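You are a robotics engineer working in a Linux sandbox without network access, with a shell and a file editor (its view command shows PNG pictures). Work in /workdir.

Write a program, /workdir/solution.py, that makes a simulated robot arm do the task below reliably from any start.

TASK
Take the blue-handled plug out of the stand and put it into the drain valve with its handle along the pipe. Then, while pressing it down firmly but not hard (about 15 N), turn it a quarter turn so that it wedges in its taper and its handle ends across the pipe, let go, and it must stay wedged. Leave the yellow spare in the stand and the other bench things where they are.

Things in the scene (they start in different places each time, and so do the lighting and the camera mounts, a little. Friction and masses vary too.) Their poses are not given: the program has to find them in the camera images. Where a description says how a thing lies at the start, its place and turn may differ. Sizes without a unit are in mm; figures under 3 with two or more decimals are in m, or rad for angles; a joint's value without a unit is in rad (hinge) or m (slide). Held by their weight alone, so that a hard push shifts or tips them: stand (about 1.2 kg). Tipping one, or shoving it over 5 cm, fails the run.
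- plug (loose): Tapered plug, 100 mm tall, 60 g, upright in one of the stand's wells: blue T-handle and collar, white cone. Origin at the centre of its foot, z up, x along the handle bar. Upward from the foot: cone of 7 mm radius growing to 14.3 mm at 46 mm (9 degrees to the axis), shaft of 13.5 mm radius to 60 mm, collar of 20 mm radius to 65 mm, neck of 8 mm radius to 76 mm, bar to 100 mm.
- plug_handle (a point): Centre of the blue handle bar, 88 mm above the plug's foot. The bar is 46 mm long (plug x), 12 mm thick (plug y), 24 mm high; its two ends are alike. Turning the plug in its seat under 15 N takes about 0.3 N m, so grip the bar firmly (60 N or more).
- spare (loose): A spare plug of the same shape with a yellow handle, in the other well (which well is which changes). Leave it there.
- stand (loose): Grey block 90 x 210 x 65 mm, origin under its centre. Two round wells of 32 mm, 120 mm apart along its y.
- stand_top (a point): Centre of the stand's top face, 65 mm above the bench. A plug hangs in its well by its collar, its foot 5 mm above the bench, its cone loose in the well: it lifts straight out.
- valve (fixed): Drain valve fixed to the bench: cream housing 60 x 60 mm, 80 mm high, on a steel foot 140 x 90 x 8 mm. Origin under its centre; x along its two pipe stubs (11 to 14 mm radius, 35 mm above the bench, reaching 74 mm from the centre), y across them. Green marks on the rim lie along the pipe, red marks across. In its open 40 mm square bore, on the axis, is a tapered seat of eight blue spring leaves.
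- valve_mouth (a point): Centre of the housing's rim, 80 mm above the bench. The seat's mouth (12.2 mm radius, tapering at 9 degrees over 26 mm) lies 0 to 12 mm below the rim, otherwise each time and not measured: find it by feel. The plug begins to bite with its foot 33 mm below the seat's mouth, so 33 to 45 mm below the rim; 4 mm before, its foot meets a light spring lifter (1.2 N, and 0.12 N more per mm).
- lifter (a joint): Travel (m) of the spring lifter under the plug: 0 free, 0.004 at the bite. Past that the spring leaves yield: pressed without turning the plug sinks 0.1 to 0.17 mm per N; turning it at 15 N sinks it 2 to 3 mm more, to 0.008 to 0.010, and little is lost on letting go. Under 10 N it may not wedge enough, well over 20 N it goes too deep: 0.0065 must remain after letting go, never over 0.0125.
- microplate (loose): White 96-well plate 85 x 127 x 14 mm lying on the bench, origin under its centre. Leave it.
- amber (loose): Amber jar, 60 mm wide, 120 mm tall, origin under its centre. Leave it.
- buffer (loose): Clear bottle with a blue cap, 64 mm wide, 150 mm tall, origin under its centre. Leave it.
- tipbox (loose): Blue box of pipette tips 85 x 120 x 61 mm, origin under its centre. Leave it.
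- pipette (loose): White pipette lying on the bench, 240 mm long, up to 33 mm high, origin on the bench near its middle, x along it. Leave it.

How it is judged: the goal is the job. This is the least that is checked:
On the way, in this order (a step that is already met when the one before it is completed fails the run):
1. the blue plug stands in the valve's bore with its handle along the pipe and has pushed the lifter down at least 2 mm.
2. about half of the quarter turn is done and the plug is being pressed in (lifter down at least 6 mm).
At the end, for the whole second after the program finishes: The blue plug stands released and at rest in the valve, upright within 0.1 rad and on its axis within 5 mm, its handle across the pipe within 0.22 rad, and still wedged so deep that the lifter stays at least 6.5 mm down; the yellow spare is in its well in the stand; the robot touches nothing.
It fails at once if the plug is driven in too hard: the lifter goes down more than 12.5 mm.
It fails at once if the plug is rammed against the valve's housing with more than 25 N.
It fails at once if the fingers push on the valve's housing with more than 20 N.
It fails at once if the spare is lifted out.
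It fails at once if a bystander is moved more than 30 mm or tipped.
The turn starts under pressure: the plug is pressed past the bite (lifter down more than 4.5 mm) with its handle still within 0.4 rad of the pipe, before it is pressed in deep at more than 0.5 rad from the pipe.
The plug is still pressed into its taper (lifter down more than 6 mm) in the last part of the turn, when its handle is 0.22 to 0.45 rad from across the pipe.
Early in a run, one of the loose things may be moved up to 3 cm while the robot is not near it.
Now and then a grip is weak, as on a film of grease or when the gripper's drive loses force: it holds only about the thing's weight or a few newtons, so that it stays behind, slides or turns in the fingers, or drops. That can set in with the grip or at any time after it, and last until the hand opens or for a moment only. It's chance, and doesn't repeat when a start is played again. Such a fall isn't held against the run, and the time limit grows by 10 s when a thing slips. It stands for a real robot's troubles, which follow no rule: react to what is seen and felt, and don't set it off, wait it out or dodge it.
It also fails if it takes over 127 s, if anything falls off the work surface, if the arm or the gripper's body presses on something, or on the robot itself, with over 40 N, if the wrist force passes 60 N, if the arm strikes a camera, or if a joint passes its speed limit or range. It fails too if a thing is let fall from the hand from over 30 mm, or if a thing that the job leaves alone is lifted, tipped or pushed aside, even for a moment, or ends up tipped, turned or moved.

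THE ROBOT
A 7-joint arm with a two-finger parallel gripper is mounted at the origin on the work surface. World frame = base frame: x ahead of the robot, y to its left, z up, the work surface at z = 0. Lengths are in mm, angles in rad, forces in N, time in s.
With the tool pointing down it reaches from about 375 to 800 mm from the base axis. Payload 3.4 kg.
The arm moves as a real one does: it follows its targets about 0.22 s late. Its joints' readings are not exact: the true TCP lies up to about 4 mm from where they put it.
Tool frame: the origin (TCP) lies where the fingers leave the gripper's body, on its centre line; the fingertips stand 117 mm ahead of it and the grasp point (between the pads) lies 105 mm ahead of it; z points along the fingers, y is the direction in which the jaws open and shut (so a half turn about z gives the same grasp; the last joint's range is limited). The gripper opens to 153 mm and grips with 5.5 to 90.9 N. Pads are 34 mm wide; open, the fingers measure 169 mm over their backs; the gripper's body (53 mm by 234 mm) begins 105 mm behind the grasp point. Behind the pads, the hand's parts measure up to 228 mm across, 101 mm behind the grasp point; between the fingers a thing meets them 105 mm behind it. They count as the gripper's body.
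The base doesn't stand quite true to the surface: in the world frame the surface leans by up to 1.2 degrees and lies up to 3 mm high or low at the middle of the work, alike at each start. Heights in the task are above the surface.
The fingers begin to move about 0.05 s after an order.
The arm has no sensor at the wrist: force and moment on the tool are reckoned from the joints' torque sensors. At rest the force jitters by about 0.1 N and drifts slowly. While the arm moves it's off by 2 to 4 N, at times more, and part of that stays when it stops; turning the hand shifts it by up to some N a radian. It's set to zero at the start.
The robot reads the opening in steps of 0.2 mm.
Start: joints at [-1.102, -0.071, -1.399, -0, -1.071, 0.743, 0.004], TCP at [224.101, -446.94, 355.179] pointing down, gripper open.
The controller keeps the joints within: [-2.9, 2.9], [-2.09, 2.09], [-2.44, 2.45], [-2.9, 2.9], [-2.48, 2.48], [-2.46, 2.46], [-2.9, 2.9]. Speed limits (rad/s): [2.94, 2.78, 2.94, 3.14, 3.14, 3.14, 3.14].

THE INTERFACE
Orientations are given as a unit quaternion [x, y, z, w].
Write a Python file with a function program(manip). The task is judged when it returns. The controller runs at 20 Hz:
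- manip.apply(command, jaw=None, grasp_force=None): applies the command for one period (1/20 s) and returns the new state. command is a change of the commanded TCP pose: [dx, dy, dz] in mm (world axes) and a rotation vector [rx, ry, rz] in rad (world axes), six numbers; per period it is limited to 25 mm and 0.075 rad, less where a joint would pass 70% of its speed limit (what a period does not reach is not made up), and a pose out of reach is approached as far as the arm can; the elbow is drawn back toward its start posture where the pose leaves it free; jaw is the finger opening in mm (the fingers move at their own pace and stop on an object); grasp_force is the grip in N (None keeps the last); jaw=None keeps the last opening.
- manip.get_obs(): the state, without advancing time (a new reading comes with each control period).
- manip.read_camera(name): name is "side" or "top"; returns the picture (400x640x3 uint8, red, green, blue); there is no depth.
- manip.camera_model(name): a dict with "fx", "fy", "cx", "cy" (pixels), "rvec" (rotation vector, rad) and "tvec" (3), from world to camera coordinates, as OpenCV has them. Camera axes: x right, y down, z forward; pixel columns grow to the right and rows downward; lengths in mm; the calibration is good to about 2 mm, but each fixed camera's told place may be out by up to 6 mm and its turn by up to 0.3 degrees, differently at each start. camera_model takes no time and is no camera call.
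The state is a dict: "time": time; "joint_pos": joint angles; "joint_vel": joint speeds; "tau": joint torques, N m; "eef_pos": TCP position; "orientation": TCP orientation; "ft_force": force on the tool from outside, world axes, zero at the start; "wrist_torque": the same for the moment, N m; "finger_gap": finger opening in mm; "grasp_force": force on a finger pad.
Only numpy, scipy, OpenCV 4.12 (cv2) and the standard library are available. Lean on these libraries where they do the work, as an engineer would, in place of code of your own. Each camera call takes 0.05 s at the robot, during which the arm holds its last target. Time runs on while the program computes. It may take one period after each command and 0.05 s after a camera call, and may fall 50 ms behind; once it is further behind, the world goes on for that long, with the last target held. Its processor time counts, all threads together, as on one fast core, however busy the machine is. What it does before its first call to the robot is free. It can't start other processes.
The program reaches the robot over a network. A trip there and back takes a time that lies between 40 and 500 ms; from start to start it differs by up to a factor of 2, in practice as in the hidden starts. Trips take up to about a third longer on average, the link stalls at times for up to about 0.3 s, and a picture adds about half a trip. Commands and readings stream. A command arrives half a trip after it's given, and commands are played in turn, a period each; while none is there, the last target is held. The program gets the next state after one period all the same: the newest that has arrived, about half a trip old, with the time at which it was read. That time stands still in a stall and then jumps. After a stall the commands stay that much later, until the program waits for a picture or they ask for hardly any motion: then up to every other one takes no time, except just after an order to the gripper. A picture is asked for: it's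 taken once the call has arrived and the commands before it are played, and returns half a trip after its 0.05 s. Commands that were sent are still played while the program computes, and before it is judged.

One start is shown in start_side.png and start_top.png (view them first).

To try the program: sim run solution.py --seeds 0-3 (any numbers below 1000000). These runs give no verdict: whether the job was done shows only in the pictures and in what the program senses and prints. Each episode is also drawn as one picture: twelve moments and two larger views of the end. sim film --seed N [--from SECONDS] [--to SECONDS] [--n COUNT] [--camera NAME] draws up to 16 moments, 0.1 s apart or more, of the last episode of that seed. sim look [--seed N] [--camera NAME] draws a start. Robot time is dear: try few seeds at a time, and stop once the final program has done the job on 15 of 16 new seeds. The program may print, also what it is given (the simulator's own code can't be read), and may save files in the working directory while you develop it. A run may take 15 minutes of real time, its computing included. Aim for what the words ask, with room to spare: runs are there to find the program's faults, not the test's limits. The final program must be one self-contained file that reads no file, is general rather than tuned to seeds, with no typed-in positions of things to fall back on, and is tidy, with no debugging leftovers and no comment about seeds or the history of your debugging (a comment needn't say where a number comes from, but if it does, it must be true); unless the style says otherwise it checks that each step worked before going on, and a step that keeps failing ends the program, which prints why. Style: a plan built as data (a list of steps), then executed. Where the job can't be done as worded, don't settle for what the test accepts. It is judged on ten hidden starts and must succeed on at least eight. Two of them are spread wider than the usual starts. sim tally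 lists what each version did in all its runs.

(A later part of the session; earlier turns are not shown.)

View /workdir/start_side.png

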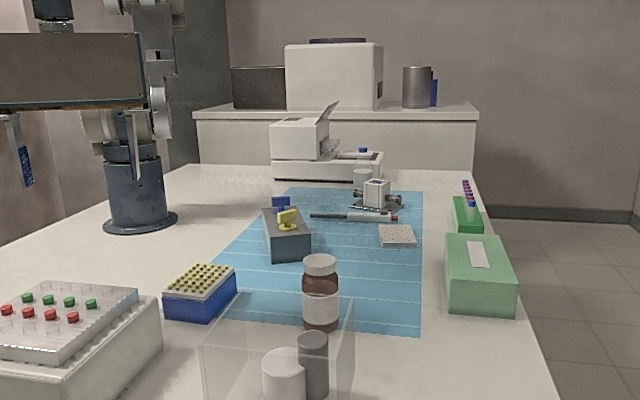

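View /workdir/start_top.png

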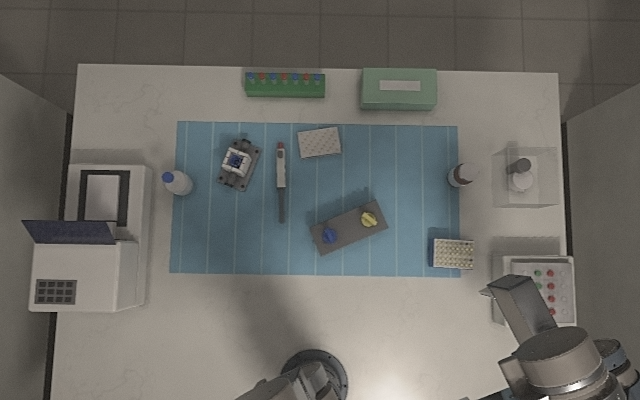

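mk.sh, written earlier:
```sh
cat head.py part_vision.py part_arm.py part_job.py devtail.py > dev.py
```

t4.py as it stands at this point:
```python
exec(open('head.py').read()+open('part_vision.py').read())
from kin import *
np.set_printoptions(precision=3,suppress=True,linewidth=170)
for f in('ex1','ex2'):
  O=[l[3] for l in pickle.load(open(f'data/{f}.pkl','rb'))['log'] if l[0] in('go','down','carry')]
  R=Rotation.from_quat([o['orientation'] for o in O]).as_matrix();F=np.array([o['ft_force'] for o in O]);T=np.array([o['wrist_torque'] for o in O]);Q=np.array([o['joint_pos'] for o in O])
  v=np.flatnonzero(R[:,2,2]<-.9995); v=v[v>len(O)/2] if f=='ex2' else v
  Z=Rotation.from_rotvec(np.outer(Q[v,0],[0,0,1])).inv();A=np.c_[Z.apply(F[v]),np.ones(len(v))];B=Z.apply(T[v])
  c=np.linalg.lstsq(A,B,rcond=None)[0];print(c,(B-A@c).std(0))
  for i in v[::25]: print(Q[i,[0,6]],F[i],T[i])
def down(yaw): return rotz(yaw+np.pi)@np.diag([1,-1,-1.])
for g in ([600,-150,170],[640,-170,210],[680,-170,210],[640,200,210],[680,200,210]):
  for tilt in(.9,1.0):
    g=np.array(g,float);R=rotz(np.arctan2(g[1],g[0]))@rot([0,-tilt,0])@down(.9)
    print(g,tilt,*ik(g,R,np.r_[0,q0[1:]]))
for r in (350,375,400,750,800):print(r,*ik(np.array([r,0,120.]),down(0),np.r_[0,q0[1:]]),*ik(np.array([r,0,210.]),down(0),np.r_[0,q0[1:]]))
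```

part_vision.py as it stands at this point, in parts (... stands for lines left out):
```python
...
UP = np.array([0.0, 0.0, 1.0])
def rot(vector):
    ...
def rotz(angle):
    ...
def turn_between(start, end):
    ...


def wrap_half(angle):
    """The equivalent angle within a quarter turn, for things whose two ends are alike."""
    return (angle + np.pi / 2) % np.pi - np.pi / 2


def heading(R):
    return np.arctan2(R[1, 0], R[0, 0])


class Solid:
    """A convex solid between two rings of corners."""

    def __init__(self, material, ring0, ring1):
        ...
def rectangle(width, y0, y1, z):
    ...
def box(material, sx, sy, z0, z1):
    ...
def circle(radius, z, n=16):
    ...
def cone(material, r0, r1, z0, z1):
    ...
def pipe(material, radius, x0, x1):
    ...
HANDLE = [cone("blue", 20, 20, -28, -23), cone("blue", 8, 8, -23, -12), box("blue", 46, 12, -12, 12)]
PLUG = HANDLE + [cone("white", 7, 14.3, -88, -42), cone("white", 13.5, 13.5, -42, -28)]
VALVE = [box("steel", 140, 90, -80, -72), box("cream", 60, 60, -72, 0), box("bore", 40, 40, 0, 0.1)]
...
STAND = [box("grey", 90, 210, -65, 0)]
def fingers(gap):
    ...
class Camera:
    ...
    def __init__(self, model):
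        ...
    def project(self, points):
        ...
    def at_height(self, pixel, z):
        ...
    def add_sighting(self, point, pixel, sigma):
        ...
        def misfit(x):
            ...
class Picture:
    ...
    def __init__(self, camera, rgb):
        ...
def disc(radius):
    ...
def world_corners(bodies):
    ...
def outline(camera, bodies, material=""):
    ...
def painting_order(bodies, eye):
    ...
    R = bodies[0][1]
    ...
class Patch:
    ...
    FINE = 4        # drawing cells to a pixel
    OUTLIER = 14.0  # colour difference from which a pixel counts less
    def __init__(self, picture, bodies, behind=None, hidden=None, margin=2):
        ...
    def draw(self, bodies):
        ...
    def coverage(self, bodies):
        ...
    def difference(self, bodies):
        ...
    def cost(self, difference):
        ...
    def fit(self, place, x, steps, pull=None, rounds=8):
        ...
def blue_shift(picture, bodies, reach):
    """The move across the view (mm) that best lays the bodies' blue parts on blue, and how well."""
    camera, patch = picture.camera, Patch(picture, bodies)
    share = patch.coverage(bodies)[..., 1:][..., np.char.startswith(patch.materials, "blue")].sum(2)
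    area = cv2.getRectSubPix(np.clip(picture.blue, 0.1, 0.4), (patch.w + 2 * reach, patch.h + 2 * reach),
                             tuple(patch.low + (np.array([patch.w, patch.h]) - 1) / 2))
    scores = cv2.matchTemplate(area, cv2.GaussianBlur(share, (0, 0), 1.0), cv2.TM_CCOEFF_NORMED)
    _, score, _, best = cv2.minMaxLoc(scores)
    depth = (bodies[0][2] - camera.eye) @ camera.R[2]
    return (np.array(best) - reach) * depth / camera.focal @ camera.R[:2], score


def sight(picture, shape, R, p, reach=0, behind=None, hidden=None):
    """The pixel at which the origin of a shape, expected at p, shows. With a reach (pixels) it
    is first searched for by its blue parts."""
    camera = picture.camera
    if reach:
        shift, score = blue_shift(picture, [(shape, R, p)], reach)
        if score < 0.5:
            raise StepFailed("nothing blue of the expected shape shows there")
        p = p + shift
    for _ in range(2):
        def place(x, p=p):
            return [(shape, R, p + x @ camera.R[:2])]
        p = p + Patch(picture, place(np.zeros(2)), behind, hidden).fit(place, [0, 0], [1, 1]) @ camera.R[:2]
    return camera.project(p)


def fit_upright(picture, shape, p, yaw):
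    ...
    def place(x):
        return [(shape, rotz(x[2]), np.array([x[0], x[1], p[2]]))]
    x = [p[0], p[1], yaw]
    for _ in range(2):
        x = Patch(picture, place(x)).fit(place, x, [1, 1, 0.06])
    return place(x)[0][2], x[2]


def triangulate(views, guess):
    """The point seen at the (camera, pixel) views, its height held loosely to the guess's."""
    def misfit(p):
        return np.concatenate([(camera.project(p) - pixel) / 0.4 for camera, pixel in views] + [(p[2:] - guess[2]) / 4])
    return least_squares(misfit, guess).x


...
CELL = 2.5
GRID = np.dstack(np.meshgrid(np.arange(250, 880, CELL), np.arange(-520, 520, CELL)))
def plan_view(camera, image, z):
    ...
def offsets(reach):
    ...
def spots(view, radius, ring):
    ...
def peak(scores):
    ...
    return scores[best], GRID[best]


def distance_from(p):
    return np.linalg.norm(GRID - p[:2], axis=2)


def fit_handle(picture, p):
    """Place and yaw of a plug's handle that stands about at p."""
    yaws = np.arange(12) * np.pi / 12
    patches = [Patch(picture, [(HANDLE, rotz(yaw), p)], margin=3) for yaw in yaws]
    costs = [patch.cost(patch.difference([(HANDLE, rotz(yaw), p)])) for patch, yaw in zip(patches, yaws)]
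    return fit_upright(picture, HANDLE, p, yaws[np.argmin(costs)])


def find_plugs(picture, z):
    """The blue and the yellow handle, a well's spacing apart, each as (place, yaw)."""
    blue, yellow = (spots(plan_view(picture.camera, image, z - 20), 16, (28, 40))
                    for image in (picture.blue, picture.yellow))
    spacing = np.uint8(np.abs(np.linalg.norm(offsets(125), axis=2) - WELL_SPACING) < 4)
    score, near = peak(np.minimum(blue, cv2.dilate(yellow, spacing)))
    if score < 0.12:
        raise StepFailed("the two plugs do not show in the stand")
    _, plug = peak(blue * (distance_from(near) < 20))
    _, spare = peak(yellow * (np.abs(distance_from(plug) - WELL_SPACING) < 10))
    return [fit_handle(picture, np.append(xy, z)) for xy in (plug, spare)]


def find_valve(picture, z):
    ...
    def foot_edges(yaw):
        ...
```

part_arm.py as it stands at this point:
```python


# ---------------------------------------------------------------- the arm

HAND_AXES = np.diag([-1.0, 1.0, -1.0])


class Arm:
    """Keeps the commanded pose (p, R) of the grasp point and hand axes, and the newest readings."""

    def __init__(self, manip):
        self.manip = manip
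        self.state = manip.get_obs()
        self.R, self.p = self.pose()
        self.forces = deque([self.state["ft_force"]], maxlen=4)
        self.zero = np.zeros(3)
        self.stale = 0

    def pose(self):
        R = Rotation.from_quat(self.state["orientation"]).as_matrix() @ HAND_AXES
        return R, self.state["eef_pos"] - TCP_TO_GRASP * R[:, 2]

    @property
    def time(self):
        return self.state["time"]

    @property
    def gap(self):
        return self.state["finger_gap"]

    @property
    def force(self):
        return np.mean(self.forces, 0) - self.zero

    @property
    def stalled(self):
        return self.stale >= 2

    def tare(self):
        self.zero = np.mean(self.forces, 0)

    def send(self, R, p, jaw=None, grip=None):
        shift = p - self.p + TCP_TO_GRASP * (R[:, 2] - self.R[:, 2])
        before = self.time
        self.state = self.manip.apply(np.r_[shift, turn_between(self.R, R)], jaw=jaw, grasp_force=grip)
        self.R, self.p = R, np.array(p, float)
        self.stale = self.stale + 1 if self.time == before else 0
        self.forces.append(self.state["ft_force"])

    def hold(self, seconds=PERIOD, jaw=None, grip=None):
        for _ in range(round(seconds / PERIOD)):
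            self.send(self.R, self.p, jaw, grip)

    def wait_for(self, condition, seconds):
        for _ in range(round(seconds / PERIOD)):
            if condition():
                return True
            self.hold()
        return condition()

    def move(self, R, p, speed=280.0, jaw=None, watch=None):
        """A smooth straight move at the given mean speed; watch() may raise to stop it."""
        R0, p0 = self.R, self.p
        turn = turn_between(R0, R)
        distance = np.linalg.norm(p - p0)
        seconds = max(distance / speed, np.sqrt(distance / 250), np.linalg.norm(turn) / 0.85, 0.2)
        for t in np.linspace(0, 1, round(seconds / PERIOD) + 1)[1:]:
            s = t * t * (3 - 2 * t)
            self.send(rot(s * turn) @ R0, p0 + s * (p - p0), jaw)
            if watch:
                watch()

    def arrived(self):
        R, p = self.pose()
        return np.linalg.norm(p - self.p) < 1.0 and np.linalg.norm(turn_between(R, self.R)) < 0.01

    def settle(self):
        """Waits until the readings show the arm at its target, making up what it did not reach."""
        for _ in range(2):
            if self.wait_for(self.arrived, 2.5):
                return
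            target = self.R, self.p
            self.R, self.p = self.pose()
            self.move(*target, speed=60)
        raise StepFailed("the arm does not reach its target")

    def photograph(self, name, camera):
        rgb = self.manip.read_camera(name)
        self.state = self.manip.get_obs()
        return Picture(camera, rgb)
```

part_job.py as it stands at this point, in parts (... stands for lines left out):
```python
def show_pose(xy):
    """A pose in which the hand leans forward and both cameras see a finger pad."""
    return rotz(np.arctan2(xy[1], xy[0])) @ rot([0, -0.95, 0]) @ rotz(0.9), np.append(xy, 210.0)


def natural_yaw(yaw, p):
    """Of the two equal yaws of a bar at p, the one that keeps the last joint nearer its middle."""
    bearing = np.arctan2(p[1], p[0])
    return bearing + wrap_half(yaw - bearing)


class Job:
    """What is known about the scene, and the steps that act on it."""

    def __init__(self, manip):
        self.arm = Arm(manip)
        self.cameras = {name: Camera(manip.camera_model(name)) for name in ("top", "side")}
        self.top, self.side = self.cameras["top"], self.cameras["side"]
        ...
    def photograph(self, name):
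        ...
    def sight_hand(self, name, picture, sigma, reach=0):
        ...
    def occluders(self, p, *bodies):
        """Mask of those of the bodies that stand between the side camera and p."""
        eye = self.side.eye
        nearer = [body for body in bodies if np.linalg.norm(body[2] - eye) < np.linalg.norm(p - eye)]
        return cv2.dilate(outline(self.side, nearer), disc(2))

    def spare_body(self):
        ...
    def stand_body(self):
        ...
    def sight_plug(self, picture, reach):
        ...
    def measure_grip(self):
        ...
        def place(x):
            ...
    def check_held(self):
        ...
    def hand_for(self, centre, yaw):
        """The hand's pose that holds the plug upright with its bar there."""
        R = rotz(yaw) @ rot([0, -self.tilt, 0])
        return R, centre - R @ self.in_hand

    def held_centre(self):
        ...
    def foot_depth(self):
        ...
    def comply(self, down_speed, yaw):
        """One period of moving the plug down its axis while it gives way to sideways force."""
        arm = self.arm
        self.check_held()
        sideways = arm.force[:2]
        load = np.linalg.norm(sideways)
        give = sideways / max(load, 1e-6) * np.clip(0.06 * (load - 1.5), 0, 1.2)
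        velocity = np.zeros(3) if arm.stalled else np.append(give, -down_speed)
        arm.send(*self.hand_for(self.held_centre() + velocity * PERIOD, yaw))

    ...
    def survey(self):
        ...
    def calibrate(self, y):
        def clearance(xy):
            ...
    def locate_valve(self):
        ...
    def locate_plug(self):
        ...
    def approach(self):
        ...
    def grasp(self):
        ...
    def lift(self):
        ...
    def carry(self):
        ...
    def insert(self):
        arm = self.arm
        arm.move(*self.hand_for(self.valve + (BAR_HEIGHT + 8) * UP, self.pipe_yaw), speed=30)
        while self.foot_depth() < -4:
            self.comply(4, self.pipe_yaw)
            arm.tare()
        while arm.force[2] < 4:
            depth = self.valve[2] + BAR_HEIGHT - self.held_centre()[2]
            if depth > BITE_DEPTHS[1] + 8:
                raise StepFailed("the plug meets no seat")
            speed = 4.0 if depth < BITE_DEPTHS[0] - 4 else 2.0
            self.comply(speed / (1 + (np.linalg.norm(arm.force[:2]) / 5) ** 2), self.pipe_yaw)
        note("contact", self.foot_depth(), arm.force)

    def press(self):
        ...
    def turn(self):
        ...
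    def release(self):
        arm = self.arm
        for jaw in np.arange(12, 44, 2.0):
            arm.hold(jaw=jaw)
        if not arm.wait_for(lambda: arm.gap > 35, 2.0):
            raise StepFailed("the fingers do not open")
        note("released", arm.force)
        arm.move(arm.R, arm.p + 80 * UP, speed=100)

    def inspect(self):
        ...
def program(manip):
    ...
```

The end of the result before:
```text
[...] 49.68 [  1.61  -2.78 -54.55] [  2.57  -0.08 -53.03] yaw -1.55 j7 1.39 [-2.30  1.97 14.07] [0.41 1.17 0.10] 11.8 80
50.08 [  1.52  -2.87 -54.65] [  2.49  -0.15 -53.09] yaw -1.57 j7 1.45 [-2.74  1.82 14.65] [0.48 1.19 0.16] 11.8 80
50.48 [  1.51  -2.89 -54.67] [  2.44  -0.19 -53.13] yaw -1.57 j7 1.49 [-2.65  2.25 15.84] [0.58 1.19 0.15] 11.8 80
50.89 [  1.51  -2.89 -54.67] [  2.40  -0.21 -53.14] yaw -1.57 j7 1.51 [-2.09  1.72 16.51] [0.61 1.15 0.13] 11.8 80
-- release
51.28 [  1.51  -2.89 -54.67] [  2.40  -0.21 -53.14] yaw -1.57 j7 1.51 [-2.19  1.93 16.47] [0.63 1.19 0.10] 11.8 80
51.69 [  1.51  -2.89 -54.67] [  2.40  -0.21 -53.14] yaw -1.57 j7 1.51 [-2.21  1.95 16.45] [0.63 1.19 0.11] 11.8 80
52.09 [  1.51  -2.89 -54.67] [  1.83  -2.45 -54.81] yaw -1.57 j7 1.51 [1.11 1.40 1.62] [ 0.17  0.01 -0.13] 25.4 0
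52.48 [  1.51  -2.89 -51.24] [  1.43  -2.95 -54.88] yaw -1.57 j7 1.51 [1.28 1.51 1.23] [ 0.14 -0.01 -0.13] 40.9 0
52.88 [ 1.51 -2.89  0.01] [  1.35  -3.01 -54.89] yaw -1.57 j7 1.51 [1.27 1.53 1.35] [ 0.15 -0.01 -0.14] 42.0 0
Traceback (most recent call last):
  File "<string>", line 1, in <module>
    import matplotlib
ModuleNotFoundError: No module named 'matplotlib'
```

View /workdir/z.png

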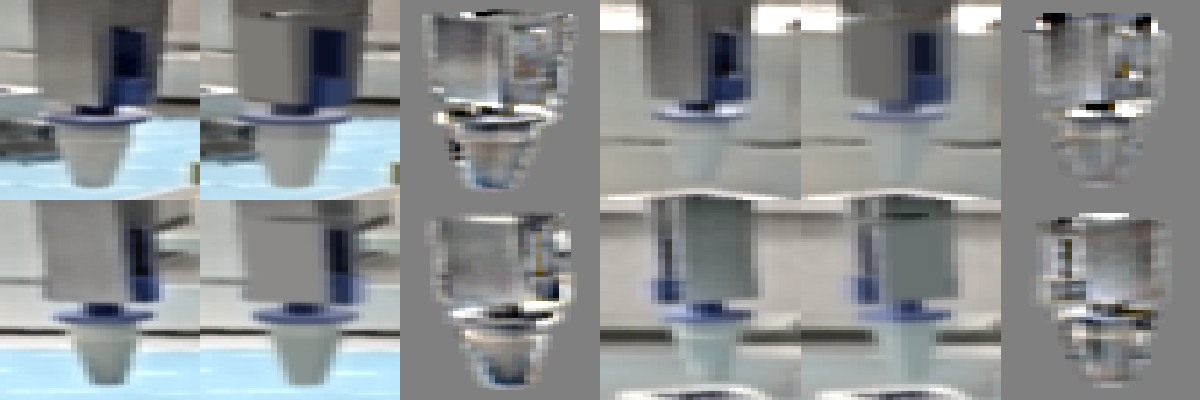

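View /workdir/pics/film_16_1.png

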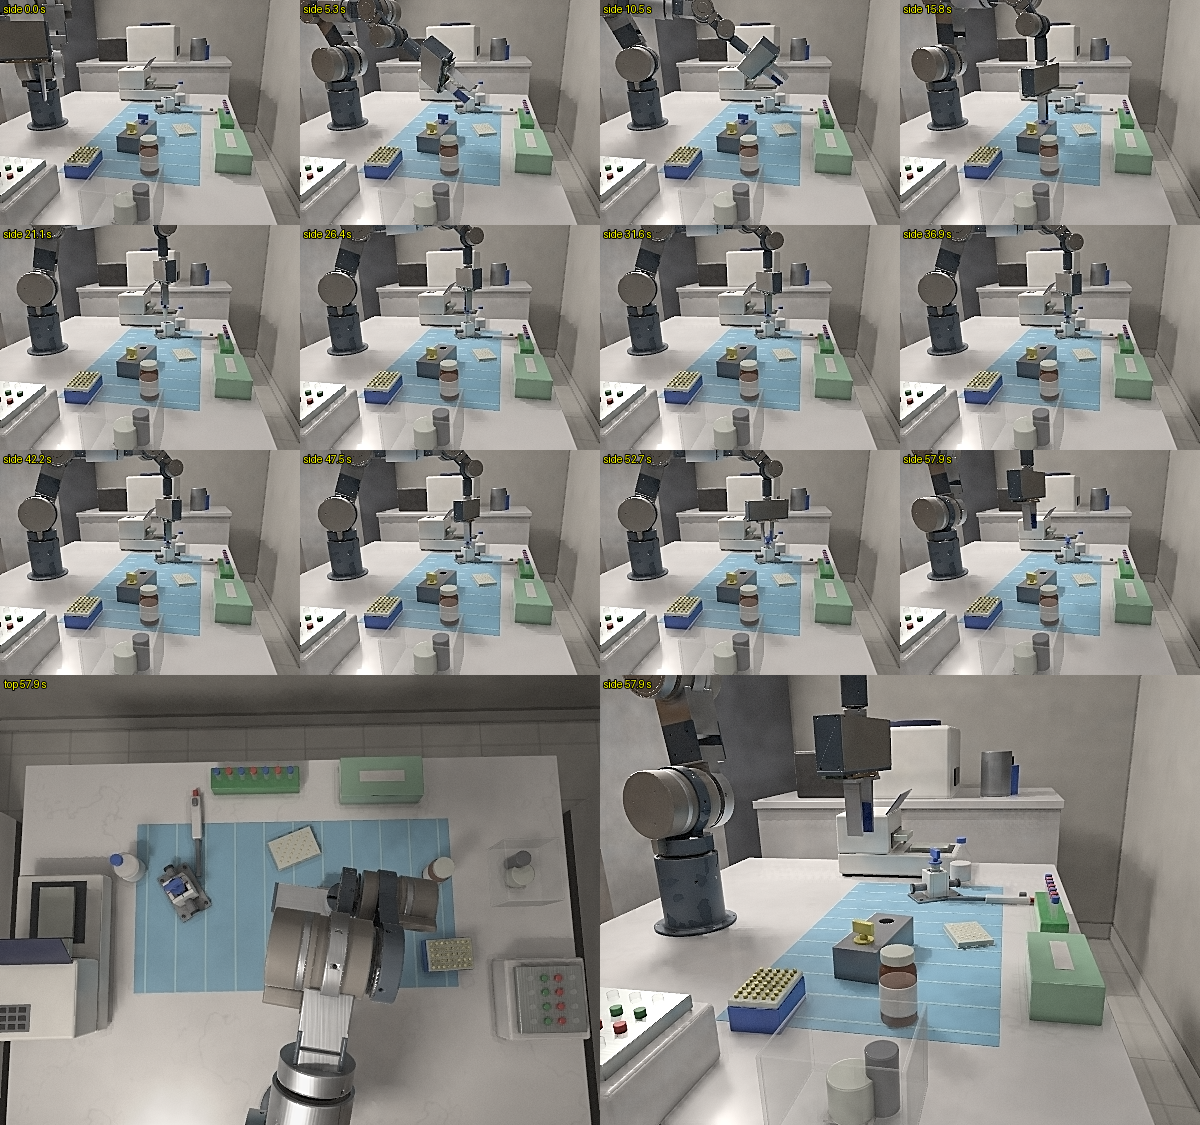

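```bash
cd /workdir; python3 - <<'E'
s=open('part_vision.py').read()
a=s.index('def sight(');b=s.index('def triangulate')
s=s[:a]+'''def sight(picture, bodies, reach=0, behind=None, hidden=None):
    """The pixel at which the first body's origin shows when the bodies are moved together to fit
    the picture. With a reach (pixels) they are first searched for by their blue parts."""
    def place(x):
        return [(shape, R, p + x @ picture.camera.R[:2]) for shape, R, p in bodies]

    x = np.zeros(2)
    if reach:
        x, score = blue_shift(picture, bodies, reach)
        if score < 0.5:
            raise StepFailed("nothing blue of the expected shape shows there")
    for _ in range(2):
        x = Patch(picture, place(x), behind, hidden).fit(place, x, [1, 1])
    return picture.camera.project(place(x)[0][2])


def fit_upright(picture, shape, p, yaw, behind=None):
    """Place and yaw of an upright shape at a known height, from above."""
    def place(x):
        return [(shape, rotz(x[2]), np.array([x[0], x[1], p[2]]))]

    x = [p[0], p[1], yaw]
    for _ in range(2):
        x = Patch(picture, place(x), behind).fit(place, x, [1, 1, 0.06])
    return place(x)[0][2], x[2]


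'''+s[b:]
s=s.replace("/ camera.focal @ camera.R[:2], score","/ camera.focal, score")
a=s.index('def fit_handle(');b=s.index('def find_plugs')
s=s[:a]+'''def fit_handle(picture, p, behind=None):
    """Place and yaw of a plug's handle that stands about at p."""
    def cost(yaw):
        bodies = [(HANDLE, rotz(yaw), p)]
        patch = Patch(picture, bodies, behind, margin=3)
        return patch.cost(patch.difference(bodies))

    return fit_upright(picture, HANDLE, p, min(np.arange(12) * np.pi / 12, key=cost), behind)


'''+s[b:]
s=s.replace('''def heading(R):
    return np.arctan2(R[1, 0], R[0, 0])''','''def bearing(vector):
    return np.arctan2(vector[1], vector[0])''')
open('part_vision.py','w').write(s)

s=open('part_arm.py').read()
a=s.index('    def move(');b=s.index('    def arrived')
s=s[:a]+'''    def move(self, R, p, speed=300.0, jaw=None, watch=None):
        """A smooth move at the given mean speed, on an arc around the base; watch() may raise to stop it."""
        start, end = (np.array([np.hypot(*q[:2]), bearing(q), q[2]]) for q in (self.p, p))
        first = rotz(-start[1]) @ self.R
        turn = turn_between(first, rotz(-end[1]) @ R)
        distance = np.linalg.norm(p - self.p)
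        angle = np.linalg.norm(turn + (end[1] - start[1]) * UP)
        seconds = max(distance / speed, np.sqrt(distance / 250), max(angle, np.linalg.norm(turn)) / 0.85, 0.2)
        for t in np.linspace(0, 1, round(seconds / PERIOD) + 1)[1:]:
            s = ease(t)
            radius, swing, z = start + s * (end - start)
            self.send(rotz(swing) @ rot(s * turn) @ first, rotz(swing) @ [radius, 0, z], jaw)
            if watch:
                watch()

'''+s[b:]
s=s.replace("maxlen=4)","maxlen=16)").replace("return np.mean(self.forces, 0) - self.zero","return np.mean(list(self.forces)[-3:], 0) - self.zero")
s=s.replace('''    def tare(self):
        self.zero = np.mean(self.forces, 0)''','''    def tare(self, periods=4):
        self.zero = np.mean(list(self.forces)[-periods:], 0)''')
s=s.replace('''class Arm:''','''def ease(t):
    t = np.clip(t, 0, 1)
    return t * t * (3 - 2 * t)


class Arm:''')
open('part_arm.py','w').write(s)
E
cat > part_job.py <<'E'


# ---------------------------------------------------------------- the job

def show_pose(xy):
    """A pose in which the hand leans forward and both cameras see a finger pad."""
    return rotz(bearing(xy)) @ rot([0, -0.95, 0]) @ rotz(0.9), np.append(xy, 210.0)


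def natural_yaw(yaw, p):
    """Of the two equal yaws of a bar at p, the one that keeps the last joint nearer its middle."""
    return bearing(p) + wrap_half(yaw - bearing(p))


class Job:
    """What is known about the scene, and the steps that act on it."""

    def __init__(self, manip):
        self.arm = Arm(manip)
        self.home = self.arm.R, self.arm.p
        self.cameras = {name: Camera(manip.camera_model(name)) for name in ("top", "side")}
        self.top, self.side = self.cameras["top"], self.cameras["side"]
        self.first, self.latest = {}, {}        # pictures by camera: of the start, and the newest pair
        self.first_pixels = []                  # plug, spare and valve in the first top picture
        self.plug = self.plug_yaw = None        # centre of the bar while the plug is not held
        self.plug_pixel = None                  # the same in the top picture
        self.spare = self.spare_yaw = None
        self.well = None                        # centre of the bar when the plug hangs in its well
        self.valve = self.pipe_yaw = None       # centre of the rim
        self.valve_views = []
        self.in_valve = False                   # whether the plug stands in the valve
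        self.in_hand = np.zeros(3)              # the plug's axis at the bar's height, in hand axes
        self.slipped = False                    # whether the plug has moved between the fingers
        self.seat_misses = 0

    # ---- seeing

    def photograph(self, name):
        return self.arm.photograph(name, self.cameras[name])

    def take_pictures(self):
        self.latest = {name: self.photograph(name) for name in self.cameras}

    def sight_hand(self, name, picture, sigma, reach):
        R, p = self.arm.pose()
        pixel = sight(picture, [(fingers(self.arm.gap), R, p)], reach, self.first[name])
        note("hand", name, pixel - self.cameras[name].project(p))
        self.cameras[name].add_sighting(p, pixel, sigma)

    def occluders(self, p, *bodies):
        """Mask of those of the bodies that stand between the side camera and p."""
        eye = self.side.eye
        nearer = [body for body in bodies if np.linalg.norm(body[2] - eye) < np.linalg.norm(p - eye)]
        return cv2.dilate(outline(self.side, nearer), disc(2))

    def plug_body(self):
        return HANDLE, rotz(self.plug_yaw), self.plug

    def spare_body(self):
        return HANDLE, rotz(self.spare_yaw), self.spare

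    def stand_body(self):
        return STAND, rotz(bearing(self.well - self.spare) + np.pi / 2), (self.well + self.spare) / 2 - 28 * UP

    def triangulate_plug(self, side_picture, reach):
        """Updates the free plug's place from its pixel in the top picture and this side picture."""
        behind = self.first["side"] if self.in_valve else None
        pixel = sight(side_picture, [self.plug_body()], reach, behind, self.occluders(self.plug, self.spare_body()))
        self.plug = triangulate([(self.top, self.plug_pixel), (self.side, pixel)], self.plug)
        note("plug", self.plug, self.plug_yaw, self.side.project(self.plug) - pixel)

    def look_at_grip(self):
        """Measures in a side picture how the plug sits between the fingers, and notes a slip."""
        self.arm.hold(0.5)
        picture = self.photograph("side")
        self.arm.settle()
        self.check_held()
        (R, p), hand = self.arm.pose(), fingers(self.arm.gap)

        def place(x):
            return [(hand, R, p), (PLUG, R @ rot([0, x[2], 0]), p + R @ [x[0], 0, x[1]])]

        def away_from_plug(x):
            return 1 - cv2.dilate(outline(self.side, place(x)[1:]), disc(3))

        starts = [np.array([self.in_hand[0], z, 0]) for z in -GRIP_RISE - np.arange(0, 20, 3)]
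        x = max(starts, key=lambda x: blue_shift(picture, place(x), 1)[1])
        for _ in range(2):
            patch = Patch(picture, place(x), self.first["side"], away_from_plug(x))
            x = patch.fit(place, x, [1, 1, 0.02], pull=[0.5, 0.5, 2])
        note("grip", x, patch.misfit, show=(patch, place(x)))
        along, down, tilt = x
        self.slipped = abs(along) > 6 or down < -GRIP_RISE - 5 or abs(tilt) > 0.08
        return np.array([along - tilt * (70 if self.slipped else 35), 0, down])

    # ---- moving the held plug

    def holding(self):
        return abs(self.arm.gap - BAR_THICKNESS) < 1.5

    def check_held(self):
        if not self.holding():
            raise StepFailed(f"the plug is not held squarely: the fingers are {self.arm.gap:.1f} mm apart")

    def hand_for(self, centre, yaw):
        """The hand's pose that holds the plug upright with its bar there."""
        return rotz(yaw), centre - rotz(yaw) @ self.in_hand

    def target_centre(self):
        return self.arm.p + self.arm.R @ self.in_hand

    def measured_centre(self):
        R, p = self.arm.pose()
        return p + R @ self.in_hand

    def depth(self, centre):
        """How far the plug's foot is below the rim when its bar is at the centre."""
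        return self.valve[2] + BAR_HEIGHT - centre[2]

    def comply(self, down_speed, yaw):
        """One period of moving the plug down its axis while it gives way to sideways force."""
        arm = self.arm
        self.check_held()
        load = np.linalg.norm(arm.force[:2])
        give = arm.force[:2] / max(load, 1e-6) * np.clip(0.14 * (load - 1.0), 0, 1.5)
        velocity = np.zeros(3) if arm.stalled else np.append(give, -down_speed)
        arm.send(*self.hand_for(self.target_centre() + velocity * PERIOD, yaw))

    def open_fingers(self):
        for jaw in np.arange(max(self.arm.gap, BAR_THICKNESS), 50, 3.0):
            self.arm.hold(jaw=jaw)
        self.arm.hold(jaw=56)
        if not self.arm.wait_for(lambda: self.arm.gap > 35, 2.5):
            raise StepFailed("the fingers do not open")

    def withdraw(self):
        """Rises clear, goes out of the cameras' way and takes pictures."""
        arm = self.arm
        arm.move(arm.R, np.append(arm.p[:2], max(arm.p[2] + 20, 210)), speed=120)
        arm.move(*self.home, speed=380)
        self.take_pictures()

    # ---- the steps

    def survey(self):
        self.take_pictures()
        self.first = self.latest
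        (self.plug, self.plug_yaw), (self.spare, self.spare_yaw) = find_plugs(self.first["top"], BAR_IN_STAND)
        self.valve, yaw = find_valve(self.first["top"], RIM_HEIGHT)
        self.pipe_yaw = natural_yaw(yaw, self.valve)
        self.first_pixels = [self.top.project(p) for p in (self.plug, self.spare, self.valve)]

    def calibrate(self, y):
        """Shows the fingers to both cameras, at a place where nothing blue lies behind them."""
        def clearance(xy):
            pixel = self.top.project(show_pose(xy)[1])
            return min(40, np.linalg.norm(self.first_pixels - pixel, axis=1).min())

        self.arm.move(*show_pose(max(([x, y] for x in (640, 680, 720)), key=clearance)), jaw=90)
        self.arm.hold(0.6)
        self.take_pictures()
        self.arm.settle()
        for name, picture in self.latest.items():
            self.sight_hand(name, picture, 0.4, reach=9)

    def locate_valve(self):
        plug, spare, valve = self.first_pixels
        self.plug = self.well = self.top.at_height(plug, BAR_IN_STAND)
        self.spare = self.top.at_height(spare, BAR_IN_STAND)
        guess = self.top.at_height(valve, RIM_HEIGHT)
        hidden = self.occluders(guess, self.stand_body(), self.spare_body(), self.plug_body())
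        pixels = [sight(self.first["side"], [(VALVE, rotz(self.pipe_yaw), self.top.at_height(valve, z))], hidden=hidden)
                  for z in RIM_HEIGHT + np.array([-3, 0, 3])]
        self.valve_views = [(self.top, valve), (self.side, np.median(pixels, 0))]
        self.valve = triangulate(self.valve_views, guess)
        note("valve", self.valve, self.pipe_yaw, np.ptp(pixels, axis=0), [c.project(self.valve) - p for c, p in self.valve_views])

    def locate_plug(self):
        (self.plug, self.plug_yaw), (self.spare, self.spare_yaw) = find_plugs(self.latest["top"], BAR_IN_STAND)
        self.in_valve = False
        self.plug_pixel = self.top.project(self.plug)
        self.triangulate_plug(self.latest["side"], 3)
        self.well = self.plug

    def locate_plug_in_valve(self):
        self.in_valve = True
        self.plug = self.valve + (BAR_HEIGHT - np.mean(BITE_DEPTHS)) * UP
        self.plug_yaw = self.pipe_yaw
        for reach in (6, 2):
            self.plug_pixel = self.top.project(self.plug)
            self.triangulate_plug(self.latest["side"], reach)
            self.plug, self.plug_yaw = fit_handle(self.latest["top"], self.plug, self.first["top"])
        note("in valve", self.plug - self.valve, wrap_half(self.plug_yaw - self.pipe_yaw - np.pi / 2))
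        if np.linalg.norm((self.plug - self.valve)[:2]) > 8:
            raise StepFailed("the plug is not on the valve's axis")

    def approach(self):
        """Hovers over the plug, turned so that the side camera sees a pad, and measures both again."""
        arm = self.arm
        self.plug_yaw = natural_yaw(self.plug_yaw, self.plug)
        aside = wrap_half(self.plug_yaw + np.pi / 2 - bearing(self.plug - self.side.eye))
        yaw = self.plug_yaw + np.copysign(max(0.55 - abs(aside), 0), aside)
        arm.move(rotz(yaw), self.plug + 58 * UP, jaw=60)
        arm.hold(0.6)
        picture = self.photograph("side")
        arm.settle()
        self.sight_hand("side", picture, 0.2, reach=0)
        before = self.plug
        self.triangulate_plug(picture, 4)
        if np.linalg.norm(self.plug - before) > 4:
            raise StepFailed("the plug has moved")

    def grasp(self):
        arm = self.arm
        centre = np.append(self.valve[:2], self.plug[2]) if self.in_valve else self.plug
        arm.move(rotz(self.plug_yaw), centre + GRIP_RISE * UP, speed=50)
        arm.settle()
        arm.hold(0.2)
        arm.tare()
        for jaw in np.arange(30, 0, -2.0):
            arm.hold(jaw=jaw, grip=8)
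        arm.hold(0.2, jaw=0, grip=GRIP_FORCE)
        firm = arm.wait_for(lambda: arm.state["grasp_force"] > 0.8 * GRIP_FORCE, 2.0)
        arm.hold(0.2)
        note("grasp", arm.gap, arm.force, arm.state["grasp_force"])
        self.check_held()
        if not firm:
            raise StepFailed("the grip is weak")
        self.in_hand, self.slipped = -GRIP_RISE * UP, False

    def lift(self):
        self.arm.move(self.arm.R, self.arm.p + 112 * UP, speed=80, watch=self.check_held)
        self.in_hand = self.look_at_grip()
        if self.slipped:
            raise StepFailed("the plug has slipped in the fingers")

    def carry(self):
        arm = self.arm
        above = np.append(self.valve[:2], self.target_centre()[2])
        arm.move(*self.hand_for(above, self.pipe_yaw), speed=200, watch=self.check_held)
        arm.move(*self.hand_for(self.valve + (BAR_HEIGHT + 22) * UP, self.pipe_yaw), watch=self.check_held)
        seen = self.look_at_grip()
        if self.slipped or np.linalg.norm(seen - self.in_hand) > 4:
            self.in_hand = seen
        else:
            R, p = arm.pose()
            self.side.add_sighting(p + R @ self.in_hand, self.side.project(p + R @ seen), 0.3)
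            self.valve = triangulate(self.valve_views, self.valve)
        note("valve2", self.valve, [c.project(self.valve) - p for c, p in self.valve_views])

    def insert(self):
        """Lowers the plug into the seat until it begins to bear."""
        arm = self.arm
        aim = self.valve + (self.seat_misses > 0) * rotz(self.seat_misses * np.pi / 2) @ [5, 0, 0]
        arm.move(*self.hand_for(aim + (BAR_HEIGHT + 9) * UP, self.pipe_yaw), speed=30, watch=self.check_held)
        while self.depth(self.measured_centre()) < -3:
            arm.tare(16)
            self.comply(3.5, self.pipe_yaw)
        while arm.force[2] < 6:
            depth = self.depth(self.target_centre())
            if depth > BITE_DEPTHS[1] + 12:
                raise StepFailed("the plug meets no seat")
            speed = 3.5 if depth < BITE_DEPTHS[0] - 2 else 2.2
            self.comply(speed / (1 + (np.linalg.norm(arm.force[:2]) / 7) ** 2), self.pipe_yaw)
        note("contact", self.depth(self.measured_centre()), arm.force)
        if self.depth(self.measured_centre()) < 17:
            self.seat_misses += 1
            raise StepFailed("the plug's foot has landed beside the seat's mouth")

    def press(self):
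        arm = self.arm
        if self.slipped:
            raise StepFailed("the plug sits badly in the fingers")
        for _ in range(8):
            self.comply(0, self.pipe_yaw)
        steady, deadline = 0, arm.time + 15
        while steady < 6:
            if arm.time > deadline or self.depth(self.target_centre()) > BITE_DEPTHS[1] + 12:
                raise StepFailed("the pressing force does not build up")
            error = PRESS_FORCE - arm.force[2]
            self.comply(np.clip(0.14 * error, -2, 1.3), self.pipe_yaw)
            steady = steady + 1 if abs(error) < 2 and np.linalg.norm(arm.force[:2]) < 5 else 0
        note("pressed", self.depth(self.measured_centre()), arm.force, self.measured_centre() - self.valve)
        if self.depth(self.measured_centre()) < BITE_DEPTHS[0] - 4:
            raise StepFailed("the plug is stuck short of the seat")

    def turn(self):
        """Turns the plug across the pipe, following it down as it sinks, and only while it is pressed."""
        arm = self.arm
        quarter = natural_yaw(self.pipe_yaw + np.pi / 2, self.valve) - self.pipe_yaw
        start, progress, deadline = self.measured_centre(), 0.0, arm.time + 16
        while progress < 1:
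            error = PRESS_FORCE - arm.force[2]
            sunk = (start - self.measured_centre())[2]
            if arm.time > deadline or sunk > 5.5:
                raise StepFailed("the pressure does not hold during the turn")
            advance = PERIOD / 7 * np.clip((7 - abs(error)) / 3, 0, 1) * (not arm.stalled)
            expected = 1.4 * (ease((progress + advance) / 0.45) - ease(progress / 0.45)) / PERIOD
            progress += advance
            self.comply(np.clip(0.16 * error, -2, 1.2 if sunk < 4 else 0) + expected, self.pipe_yaw + quarter * ease(progress))
        arm.settle()
        arm.hold(0.3)
        self.check_held()
        self.wedged = self.measured_centre()
        note("turned", self.depth(self.wedged), (start - self.wedged)[2], arm.force, self.wedged - self.valve)
        if arm.force[2] < 0.7 * PRESS_FORCE:
            raise StepFailed("the pressure was lost at the end of the turn")

    def turn_back(self):
        """Takes the plug that stands in the valve back to along the pipe, without pressure."""
        arm = self.arm
        start = bearing(arm.R[:, 0])
        for t in np.linspace(0, 1, 10 + round(abs(self.pipe_yaw - start) / 0.5 / PERIOD)):
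            self.comply(np.clip(0.16 * (2 - arm.force[2]), -2, 0.5), start + (self.pipe_yaw - start) * ease(t))

    def inspect(self):
        self.withdraw()
        self.locate_plug_in_valve()
        note("inspect", self.plug - self.wedged)
        if abs(wrap_half(self.plug_yaw - self.pipe_yaw - np.pi / 2)) > 0.19:
            raise StepFailed("the handle is not across the pipe")
        if self.plug[2] > self.wedged[2] + 3:
            raise StepFailed("the plug has come up out of its taper")

    # ---- recoveries: each returns the name of the step to go on with

    def start_over(self):
        self.withdraw()
        return "survey"

    def put_back(self):
        if self.holding():
            arm = self.arm
            arm.move(*self.hand_for(self.well + 4 * UP, bearing(arm.R[:, 0])), speed=50)
        return self.find_plug()

    def lift_off_seat(self):
        if not self.holding() or self.depth(self.measured_centre()) > 17:
            return self.find_plug()
        self.arm.move(self.arm.R, self.arm.p + (self.depth(self.target_centre()) + 10) * UP, speed=30)
        return "insert"

    def find_plug(self):
        self.open_fingers()
        self.withdraw()
        for locate in (self.locate_plug, self.locate_plug_in_valve):
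            try:
                locate()
                return "approach"
            except StepFailed:
                continue
        raise StepFailed("the plug is neither in the stand nor in the valve")


# ---------------------------------------------------------------- the plan

Step = namedtuple("Step", "name action recovery needed", defaults=[lambda job: True])
MAX_FAILURES = 4

PLAN = [
    Step("survey", Job.survey, Job.start_over),
    Step("calibrate on the right", lambda job: job.calibrate(-170), Job.start_over),
    Step("calibrate on the left", lambda job: job.calibrate(220), Job.start_over),
    Step("locate the valve", Job.locate_valve, Job.start_over),
    Step("locate the plug", Job.locate_plug, Job.find_plug),
    Step("approach", Job.approach, Job.find_plug),
    Step("grasp", Job.grasp, Job.find_plug),
    Step("lift", Job.lift, Job.put_back, lambda job: not job.in_valve),
    Step("carry", Job.carry, Job.find_plug, lambda job: not job.in_valve),
    Step("insert", Job.insert, Job.lift_off_seat, lambda job: not job.in_valve),
    Step("turn back", Job.turn_back, Job.find_plug, lambda job: job.in_valve),
    Step("press", Job.press, Job.find_plug),
    Step("turn", Job.turn, Job.find_plug),
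    Step("release", Job.open_fingers, Job.find_plug),
    Step("inspect", Job.inspect, Job.find_plug),
]


def execute(plan, job):
    names, failures, index = [step.name for step in plan], Counter(), 0
    while index < len(plan):
        step = plan[index]
        try:
            if step.needed(job):
                note("STEP", step.name)
                step.action(job)
            index += 1
        except StepFailed as failure:
            print(f"{job.arm.time:.1f} s: '{step.name}' failed: {failure}")
            failures[step.name] += 1
            if failures[step.name] >= MAX_FAILURES:
                raise StepFailed(f"'{step.name}' keeps failing: {failure}") from None
            index = names.index(step.recovery(job))


def program(manip):
    job = Job(manip)
    try:
        execute(PLAN, job)
        print(f"{job.arm.time:.1f} s: the plug is wedged in the valve with its handle across the pipe")
    except StepFailed as failure:
        print(f"{job.arm.time:.1f} s: giving up: {failure}")
E
sh mk.sh; sim run dev.py --seeds 2-7
```

```text
seed 2: stopped at 127.01 s: out of time (127.01 s, 1.62 s of it while the program computed)
  peaks (forces smoothed over 0.04 s; joint_speed as a share of its limit): {'wrist_N': 42.61, 'joint_speed': 0.3}
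  printed:
    4.5 hand top [ 1.1 -3. ]
    4.5 hand side [ 1.01 -1.16]
    8.0 hand top [-0.58 -0.77]
    8.0 hand side [ 0.06 -0.15]
    8.0 valve [520.56 177.72  78.32] -0.5 [0.11 0.02] [[ 0.01 -0.04] [-0.04 -0.05]]
    8.0 plug [475.46 -99.08  89.25] -0.12 [-0.68 -0.04]
    12.6 hand side [0.95 0.24]
    12.6 plug [474.36 -99.24  89.8 ] -0.12 [-0.37  0.04]
    16.9 grasp 11.78 [ 0.21  0.09 -0.12] 79.95
    18.8 grip [ 0.07 -2.77  0.03] 0.35
    21.9 grip [-1.84 -2.27 -0.04] 0.37
    21.9 valve2 [519.79 177.57  78.32] [[ 0.05  0.23] [ 0.24 -0.03]]
    42.2 contact 42.29 [-2.42  0.45  6.38]
    43.2 pressed 43.01 [-3.6  -0.35 13.15] [-0.58 -1.64 44.99]
    55.7 s: 'turn' failed: the arm does not reach its target
    60.1 plug [521.95 179.08 116.86] -0.5 [-0.33 -0.27]
    60.1 plug [519.27 176.78 118.99] 1.03 [0.29 0.03]
    60.1 in valve [ 0.3  -0.63 40.67] -0.04
    69.2 hand side [-1.03  1.06]
    69.2 plug [520.15 176.83 120.34] 1.03 [-0.11  0.06]
    72.6 grasp 11.78 [-1.68 -0.49  8.77] 79.84
    79.8 pressed 44.42 [-2.34 -2.03 16.43] [ 0.33 -2.   43.58]
    92.4 s: 'turn' failed: the arm does not reach its target
    96.7 plug [522.49 179.13 117.69] -0.5 [-0.58 -0.21]
    96.7 plug [519.74 176.85 119.02] 1.03 [0.12 0.02]
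    96.7 in valve [ 0.26 -0.66 40.71] -0.04
    105.8 hand side [-0.03  0.83]
    105.8 plug [520.14 176.82 120.11] 1.03 [-0.08  0.04]
    109.3 grasp 11.78 [-2.73 -0.23 10.72] 79.78
    115.9 pressed 43.83 [-2.27 -1.56 16.04] [ 0.32 -2.05 44.17]
    /workdir/data/r_27856.pkl
seed 3: stopped at 127.01 s: out of time (127.01 s, 1.29 s of it while the program computed)
  peaks (forces smoothed over 0.04 s; joint_speed as a share of its limit): {'wrist_N': 35.63, 'joint_speed': 0.42}
  printed:
    4.4 hand top [ 2.66 -1.03]
    4.4 hand side [1.31 1.27]
    8.0 hand top [-0.56 -0.5 ]
    8.0 hand side [0.5 0.4]
    8.0 valve [459.93 233.91  78.66] 0.1 [0.11 0.11] [[-0.07 -0.38] [-0.41 -0.  ]]
    8.0 plug [ 642.9  -142.58   91.32] 0.38 [ 0.   -0.04]
    11.8 hand side [ 0.3  -0.87]
    11.8 plug [ 642.83 -142.78   89.88] 0.38 [ 0.1  -0.05]
    16.1 grasp 11.78 [ 0.83 -0.71  0.52] 79.93
    18.0 grip [-0.56 -4.06 -0.02] 0.37
    21.8 grip [ 1.9  -4.16 -0.01] 0.37
    21.8 valve2 [459.1  233.93  77.33] [[-0.   -0.07] [-0.07 -0.04]]
    39.4 contact 37.23 [-3.61 -1.33  6.04]
    42.5 pressed 38.81 [-4.06 -1.42 13.35] [-1.94 -1.28 49.19]
    55.0 s: 'turn' failed: the arm does not reach its target
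    60.0 plug [458.91 234.6  122.02] 0.1 [ 0.19 -0.15]
    60.0 plug [459.7  232.38 122.14] 1.61 [-0.36  0.04]
    60.0 in valve [-0.11 -1.58 44.82] -0.05
    69.7 hand side [-1.4   1.58]
    69.7 plug [460.4  232.04 125.19] 1.62 [-0.72  0.17]
    73.2 grasp 11.78 [-5.09  1.69 10.41] 79.92
    80.1 pressed 38.55 [-2.19 -3.81 16.45] [-0.14 -0.69 49.45]
    93.0 s: 'turn' failed: the arm does not reach its target
    98.0 plug [459.75 234.54 123.67] 0.1 [-0.2  -0.06]
    98.0 plug [460.62 232.13 123.9 ] 1.64 [-0.53  0.06]
    98.0 in valve [ 0.15 -2.26 46.58] -0.03
    107.8 hand side [1.02 0.7 ]
    107.8 plug [460.2  231.83 125.06] 1.63 [-0.38  0.07]
    111.2 grasp 11.78 [-4.58  0.26 10.85] 79.91
    117.8 pressed 38.29 [-0.55 -2.98 16.51] [-0.13 -0.6  49.71]
    /workdir/data/r_6183.pkl
seed 4: stopped at 127.01 s: out of time (127.01 s, 1.32 s of it while the program computed)
  peaks (forces smoothed over 0.04 s; joint_speed as a share of its limit): {'wrist_N': 43.58, 'joint_speed': 0.26}
  printed:
    4.5 hand top [1.25 1.85]
    4.5 hand side [-1.82 -1.35]
    8.1 hand top [-0.17 -1.42]
    8.1 hand side [ 0.44 -0.39]
    8.1 valve [463.34  92.71  77.53] -0.41 [0.03 0.05] [[-0.02 -0.13] [-0.13 -0.06]]
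    8.1 plug [ 534.12 -243.26   87.53] 2.72 [-0.17 -0.1 ]
    12.8 hand side [0.34 0.12]
    12.8 plug [ 533.7  -243.26   87.34] -0.42 [-0.06  0.  ]
    17.2 grasp 11.78 [-0.69 -0.59 -1.17] 80.01
    19.1 grip [-1.8  -3.14 -0.02] 0.45
    22.4 grip [ 0.62 -0.59  0.  ] 0.31
    22.4 valve2 [462.92  92.68  76.58] [[ 0.02  0.04] [ 0.05 -0.03]]
    39.3 contact 34.78 [-3.24 -1.02  6.03]
    41.5 pressed 35.76 [-3.68 -1.28 13.33] [-1.85  0.43 52.24]
    54.0 s: 'turn' failed: the arm does not reach its target
    58.4 plug [463.25  92.86 124.22] -0.41 [-0.09 -0.03]
    58.4 plug [463.12  92.34 127.33] 1.15 [0.13 0.08]
    58.4 in valve [ 0.63 -0.27 50.76] -0.02
    67.9 hand side [-0.99  1.42]
    67.9 plug [463.37  92.34 127.64] 1.15 [0.03 0.01]
    71.5 grasp 11.78 [-2.4   1.81  7.57] 79.86
    77.8 pressed 34.78 [-4.66 -0.99 15.32] [-0.74 -0.26 53.22]
    90.3 s: 'turn' failed: the arm does not reach its target
    94.8 plug [464.06  93.08 124.71] -0.41 [-0.41  0.02]
    94.8 plug [463.44  93.4  125.39] 1.08 [-0.04  0.02]
    94.8 in valve [ 0.26  0.46 48.81] -0.1
    104.0 hand side [-0.13  1.07]
    104.0 plug [463.16  93.16 128.02] 1.07 [-0.01  0.08]
    107.5 grasp 11.78 [-2.17  3.11  9.24] 79.96
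    113.8 pressed 34.27 [-2.63 -2.57 16.36] [-0.65 -0.24 53.73]
    126.3 s: 'turn' failed: the arm does not reach its target
    /workdir/data/r_6394.pkl
seed 5: stopped at 127.01 s: out of time (127.01 s, 1.4 s of it while the program computed)
  peaks (forces smoothed over 0.04 s; joint_speed as a share of its limit): {'wrist_N': 30.69, 'joint_speed': 0.3}
  printed:
    4.3 hand top [1.17 0.22]
    4.3 hand side [-1.48 -2.89]
    7.7 hand top [-0.06 -1.04]
    7.7 hand side [ 0.48 -0.1 ]
    7.7 valve [409.83 203.49  78.02] -0.01 [0.   0.01] [[-0.   -0.06] [-0.06 -0.06]]
    7.7 plug [512.32 -63.86  89.53] 0.01 [-0.34 -0.04]
    12.2 hand side [0.36 0.27]
    12.2 plug [511.93 -63.88  89.55] 0.01 [-0.22  0.03]
    16.2 grasp 11.78 [-0.27  0.31 -0.74] 79.97
    18.1 grip [-0.22 -2.83  0.01] 0.32
    21.1 grip [ 1.2  -0.89 -0.  ] 0.27
    21.1 valve2 [409.21 203.38  77.7 ] [[ 0.05  0.17] [ 0.19 -0.03]]
    41.0 contact 42.85 [-3.09 -2.85  6.05]
    44.1 pressed 44.81 [-3.32 -2.15 13.33] [-0.74 -1.88 43.19]
    56.6 s: 'turn' failed: the arm does not reach its target
    61.4 plug [409.71 204.93 116.95] -0.01 [-0.1 -0.3]
    61.4 plug [409.72 202.97 116.42] 1.52 [-0.09 -0.01]
    61.4 in valve [ 0.39 -0.66 38.72] -0.04
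    70.7 hand side [-1.41  0.88]
    70.7 plug [409.91 202.76 118.42] 1.53 [-0.19  0.09]
    74.0 grasp 11.78 [-4.07  1.34  8.76] 79.93
    80.2 pressed 45.91 [-1.68 -1.9  16.78] [ 0.81 -1.54 42.09]
    92.6 s: 'turn' failed: the arm does not reach its target
    97.5 plug [410.16 204.98 117.54] -0.01 [-0.3  -0.26]
    97.5 plug [410.28 202.79 117.69] 1.54 [-0.28  0.04]
    97.5 in valve [ 0.29 -0.77 39.99] -0.03
    106.7 hand side [0.06 0.25]
    106.7 plug [409.95 202.63 118.12] 1.54 [-0.15  0.03]
    110.1 grasp 11.78 [-3.43  0.27 10.46] 79.91
    116.5 pressed 45.51 [-1.46 -2.38 16.26] [ 0.65 -1.64 42.49]
    /workdir/data/r_8847.pkl
seed 6: stopped at 127.01 s: out of time (127.01 s, 1.14 s of it while the program computed)
  peaks (forces smoothed over 0.04 s; joint_speed as a share of its limit): {'wrist_N': 38.5, 'joint_speed': 0.3}
  printed:
    3.9 hand top [1.68 0.12]
    3.9 hand side [ 0.78 -1.66]
    6.9 hand top [-0.8  -0.44]
    6.9 hand side [0.39 0.45]
    6.9 valve [607.45 231.8   78.87] -0.16 [0.06 0.06] [[-0.09 -0.64] [-0.67  0.06]]
    6.9 plug [ 636.45 -320.24   89.72] 0.5 [ 0.24 -0.08]
    10.8 hand side [ 0.1  -0.51]
    10.8 plug [ 636.5  -320.5    88.51] 0.5 [ 0.27 -0.05]
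    14.5 grasp 11.78 [ 0.02 -0.34 -1.07] 79.94
    16.4 grip [-0.   -3.73 -0.02] 0.31
    20.5 grip [ 4.21 -1.87 -0.  ] 0.23
    20.5 valve2 [607.45 231.8   78.87] [[-0.09 -0.64] [-0.64 -0.05]]
    36.1 contact 35.41 [-0.88  3.55  6.2 ]
    38.8 pressed 36.4 [-1.76  0.73 13.78] [ 0.04  0.62 51.6 ]
    51.4 s: 'turn' failed: the arm does not reach its target
    55.9 plug [608.3  232.38 125.29] -0.16 [-0.16 -0.06]
    55.9 plug [608.15 231.46 125.03] 1.49 [-0.19  0.02]
    55.9 in valve [ 0.1  -0.38 46.16] 0.06
    64.4 hand side [0.36 0.61]
    64.4 plug [607.73 231.26 125.79] 1.48 [-0.08  0.03]
    67.5 grasp 11.78 [-2.34  0.08  7.03] 79.94
    74.6 pressed 39.96 [-4.42  1.05 14.77] [-2.82  1.53 48.04]
    87.1 s: 'turn' failed: the arm does not reach its target
    91.6 plug [607.96 232.25 125.72] -0.16 [-0.05 -0.06]
    91.6 plug [607.58 231.31 125.67] 1.48 [-0.04  0.  ]
    91.6 in valve [-0.38 -0.43 46.8 ] 0.05
    100.2 hand side [-0.42  0.8 ]
    100.2 plug [607.79 231.19 126.62] 1.46 [-0.19  0.06]
    103.5 grasp 11.78 [-4.83  1.36  8.28] 79.96
    111.0 pressed 38.66 [-4.79  0.39 14.7 ] [-3.17  1.61 49.34]
    123.5 s: 'turn' failed: the arm does not reach its target
    /workdir/data/r_29736.pkl
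seed 7: stopped at 137.01 s: out of time (137.01 s, 1.34 s of it while the program computed)
  peaks (forces smoothed over 0.04 s; joint_speed as a share of its limit): {'wrist_N': 36.36, 'joint_speed': 0.39}
  printed:
    4.5 hand top [ 1.77 -0.07]
    4.5 hand side [-2.07 -1.99]
    8.1 hand top [-0.85 -0.11]
    8.1 hand side [-0.02  0.09]
    8.1 valve [482.18  80.41  77.39] -0.38 [0.06 0.04] [[-0.03 -0.22] [-0.22 -0.04]]
    8.1 plug [552.9  -94.91  90.26] 0.45 [ 0.12 -0.09]
    11.9 hand side [0.69 0.43]
    11.9 plug [552.04 -94.95  91.03] 0.45 [ 0.34 -0.04]
    16.3 grasp 11.78 [ 0.47 -0.43 -0.6 ] 79.96
    18.2 grip [-0.88 -3.15 -0.01] 0.39
    21.2 grip [ 1.51 -2.25 -0.01] 0.28
    21.2 valve2 [481.22  80.19  77.78] [[ 0.02  0.11] [ 0.11 -0.01]]
    39.3 contact 36.63 [-1.77  1.39  6.07]
    41.0 pressed 37.61 [-2.84  0.67 13.48] [-2.69  1.07 50.39]
    53.6 s: 'turn' failed: the arm does not reach its target
    58.1 plug [481.26  80.31 124.25] -0.38 [ 0.08 -0.08]
    58.1 plug [480.83  78.72 124.7 ] 1.17 [ 0.11 -0.  ]
    58.1 in valve [-0.09 -1.42 46.92] -0.0
    67.5 hand side [-1.4   0.68]
    67.5 plug [481.55  78.89 125.02] 1.19 [-0.18  0.04]
    71.0 grasp 12.08 [-1.45  1.85 -0.35] 2.59
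    72.2 s: 'turn back' failed: the plug is not held squarely: the fingers are 13.9 mm apart
    76.2 plug [481.41  80.35 124.33] -0.38 [ 0.02 -0.07]
    76.2 plug [481.51  78.98 125.66] 0.94 [-0.01  0.04]
    76.2 in valve [ 0.42 -1.33 47.88] -0.24
    80.9 hand side [ 0.7  -0.06]
    80.9 plug [481.52  78.93 126.26] 0.95 [-0.04  0.02]
    85.2 grasp 11.78 [-2.95  1.05  8.32] 79.84
    91.2 pressed 38.64 [-1.2   0.23 16.72] [-1.26  0.54 49.36]
    103.6 s: 'turn' failed: the arm does not reach its target
    108.0 plug [481.81  80.51 122.89] -0.38 [-0.08 -0.1 ]
    108.0 plug [481.41  79.01 123.42] 1.19 [-0.    0.02]
    108.0 in valve [ 0.13 -1.39 45.63] -0.03
    117.2 hand side [0.3  0.09]
    117.2 plug [481.44  79.   123.47] 1.16 [-0.01  0.  ]
    120.8 grasp 11.78 [-3.    2.16 10.64] 79.79
    129.6 pressed 40.49 [-4.29  0.12 15.83] [-1.54  0.72 47.51]
    /workdir/data/r_11264.pkl
seed 2 drawn, picture: /workdir/pics/film_22_2.png
seed 3 drawn, picture: /workdir/pics/film_22_3.png
seed 4 drawn, picture: /workdir/pics/film_22_4.png
seed 5 drawn, picture: /workdir/pics/film_22_5.png
seed 6 drawn, picture: /workdir/pics/film_22_6.png
seed 7 drawn, picture: /workdir/pics/film_22_7.png
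6 run
```

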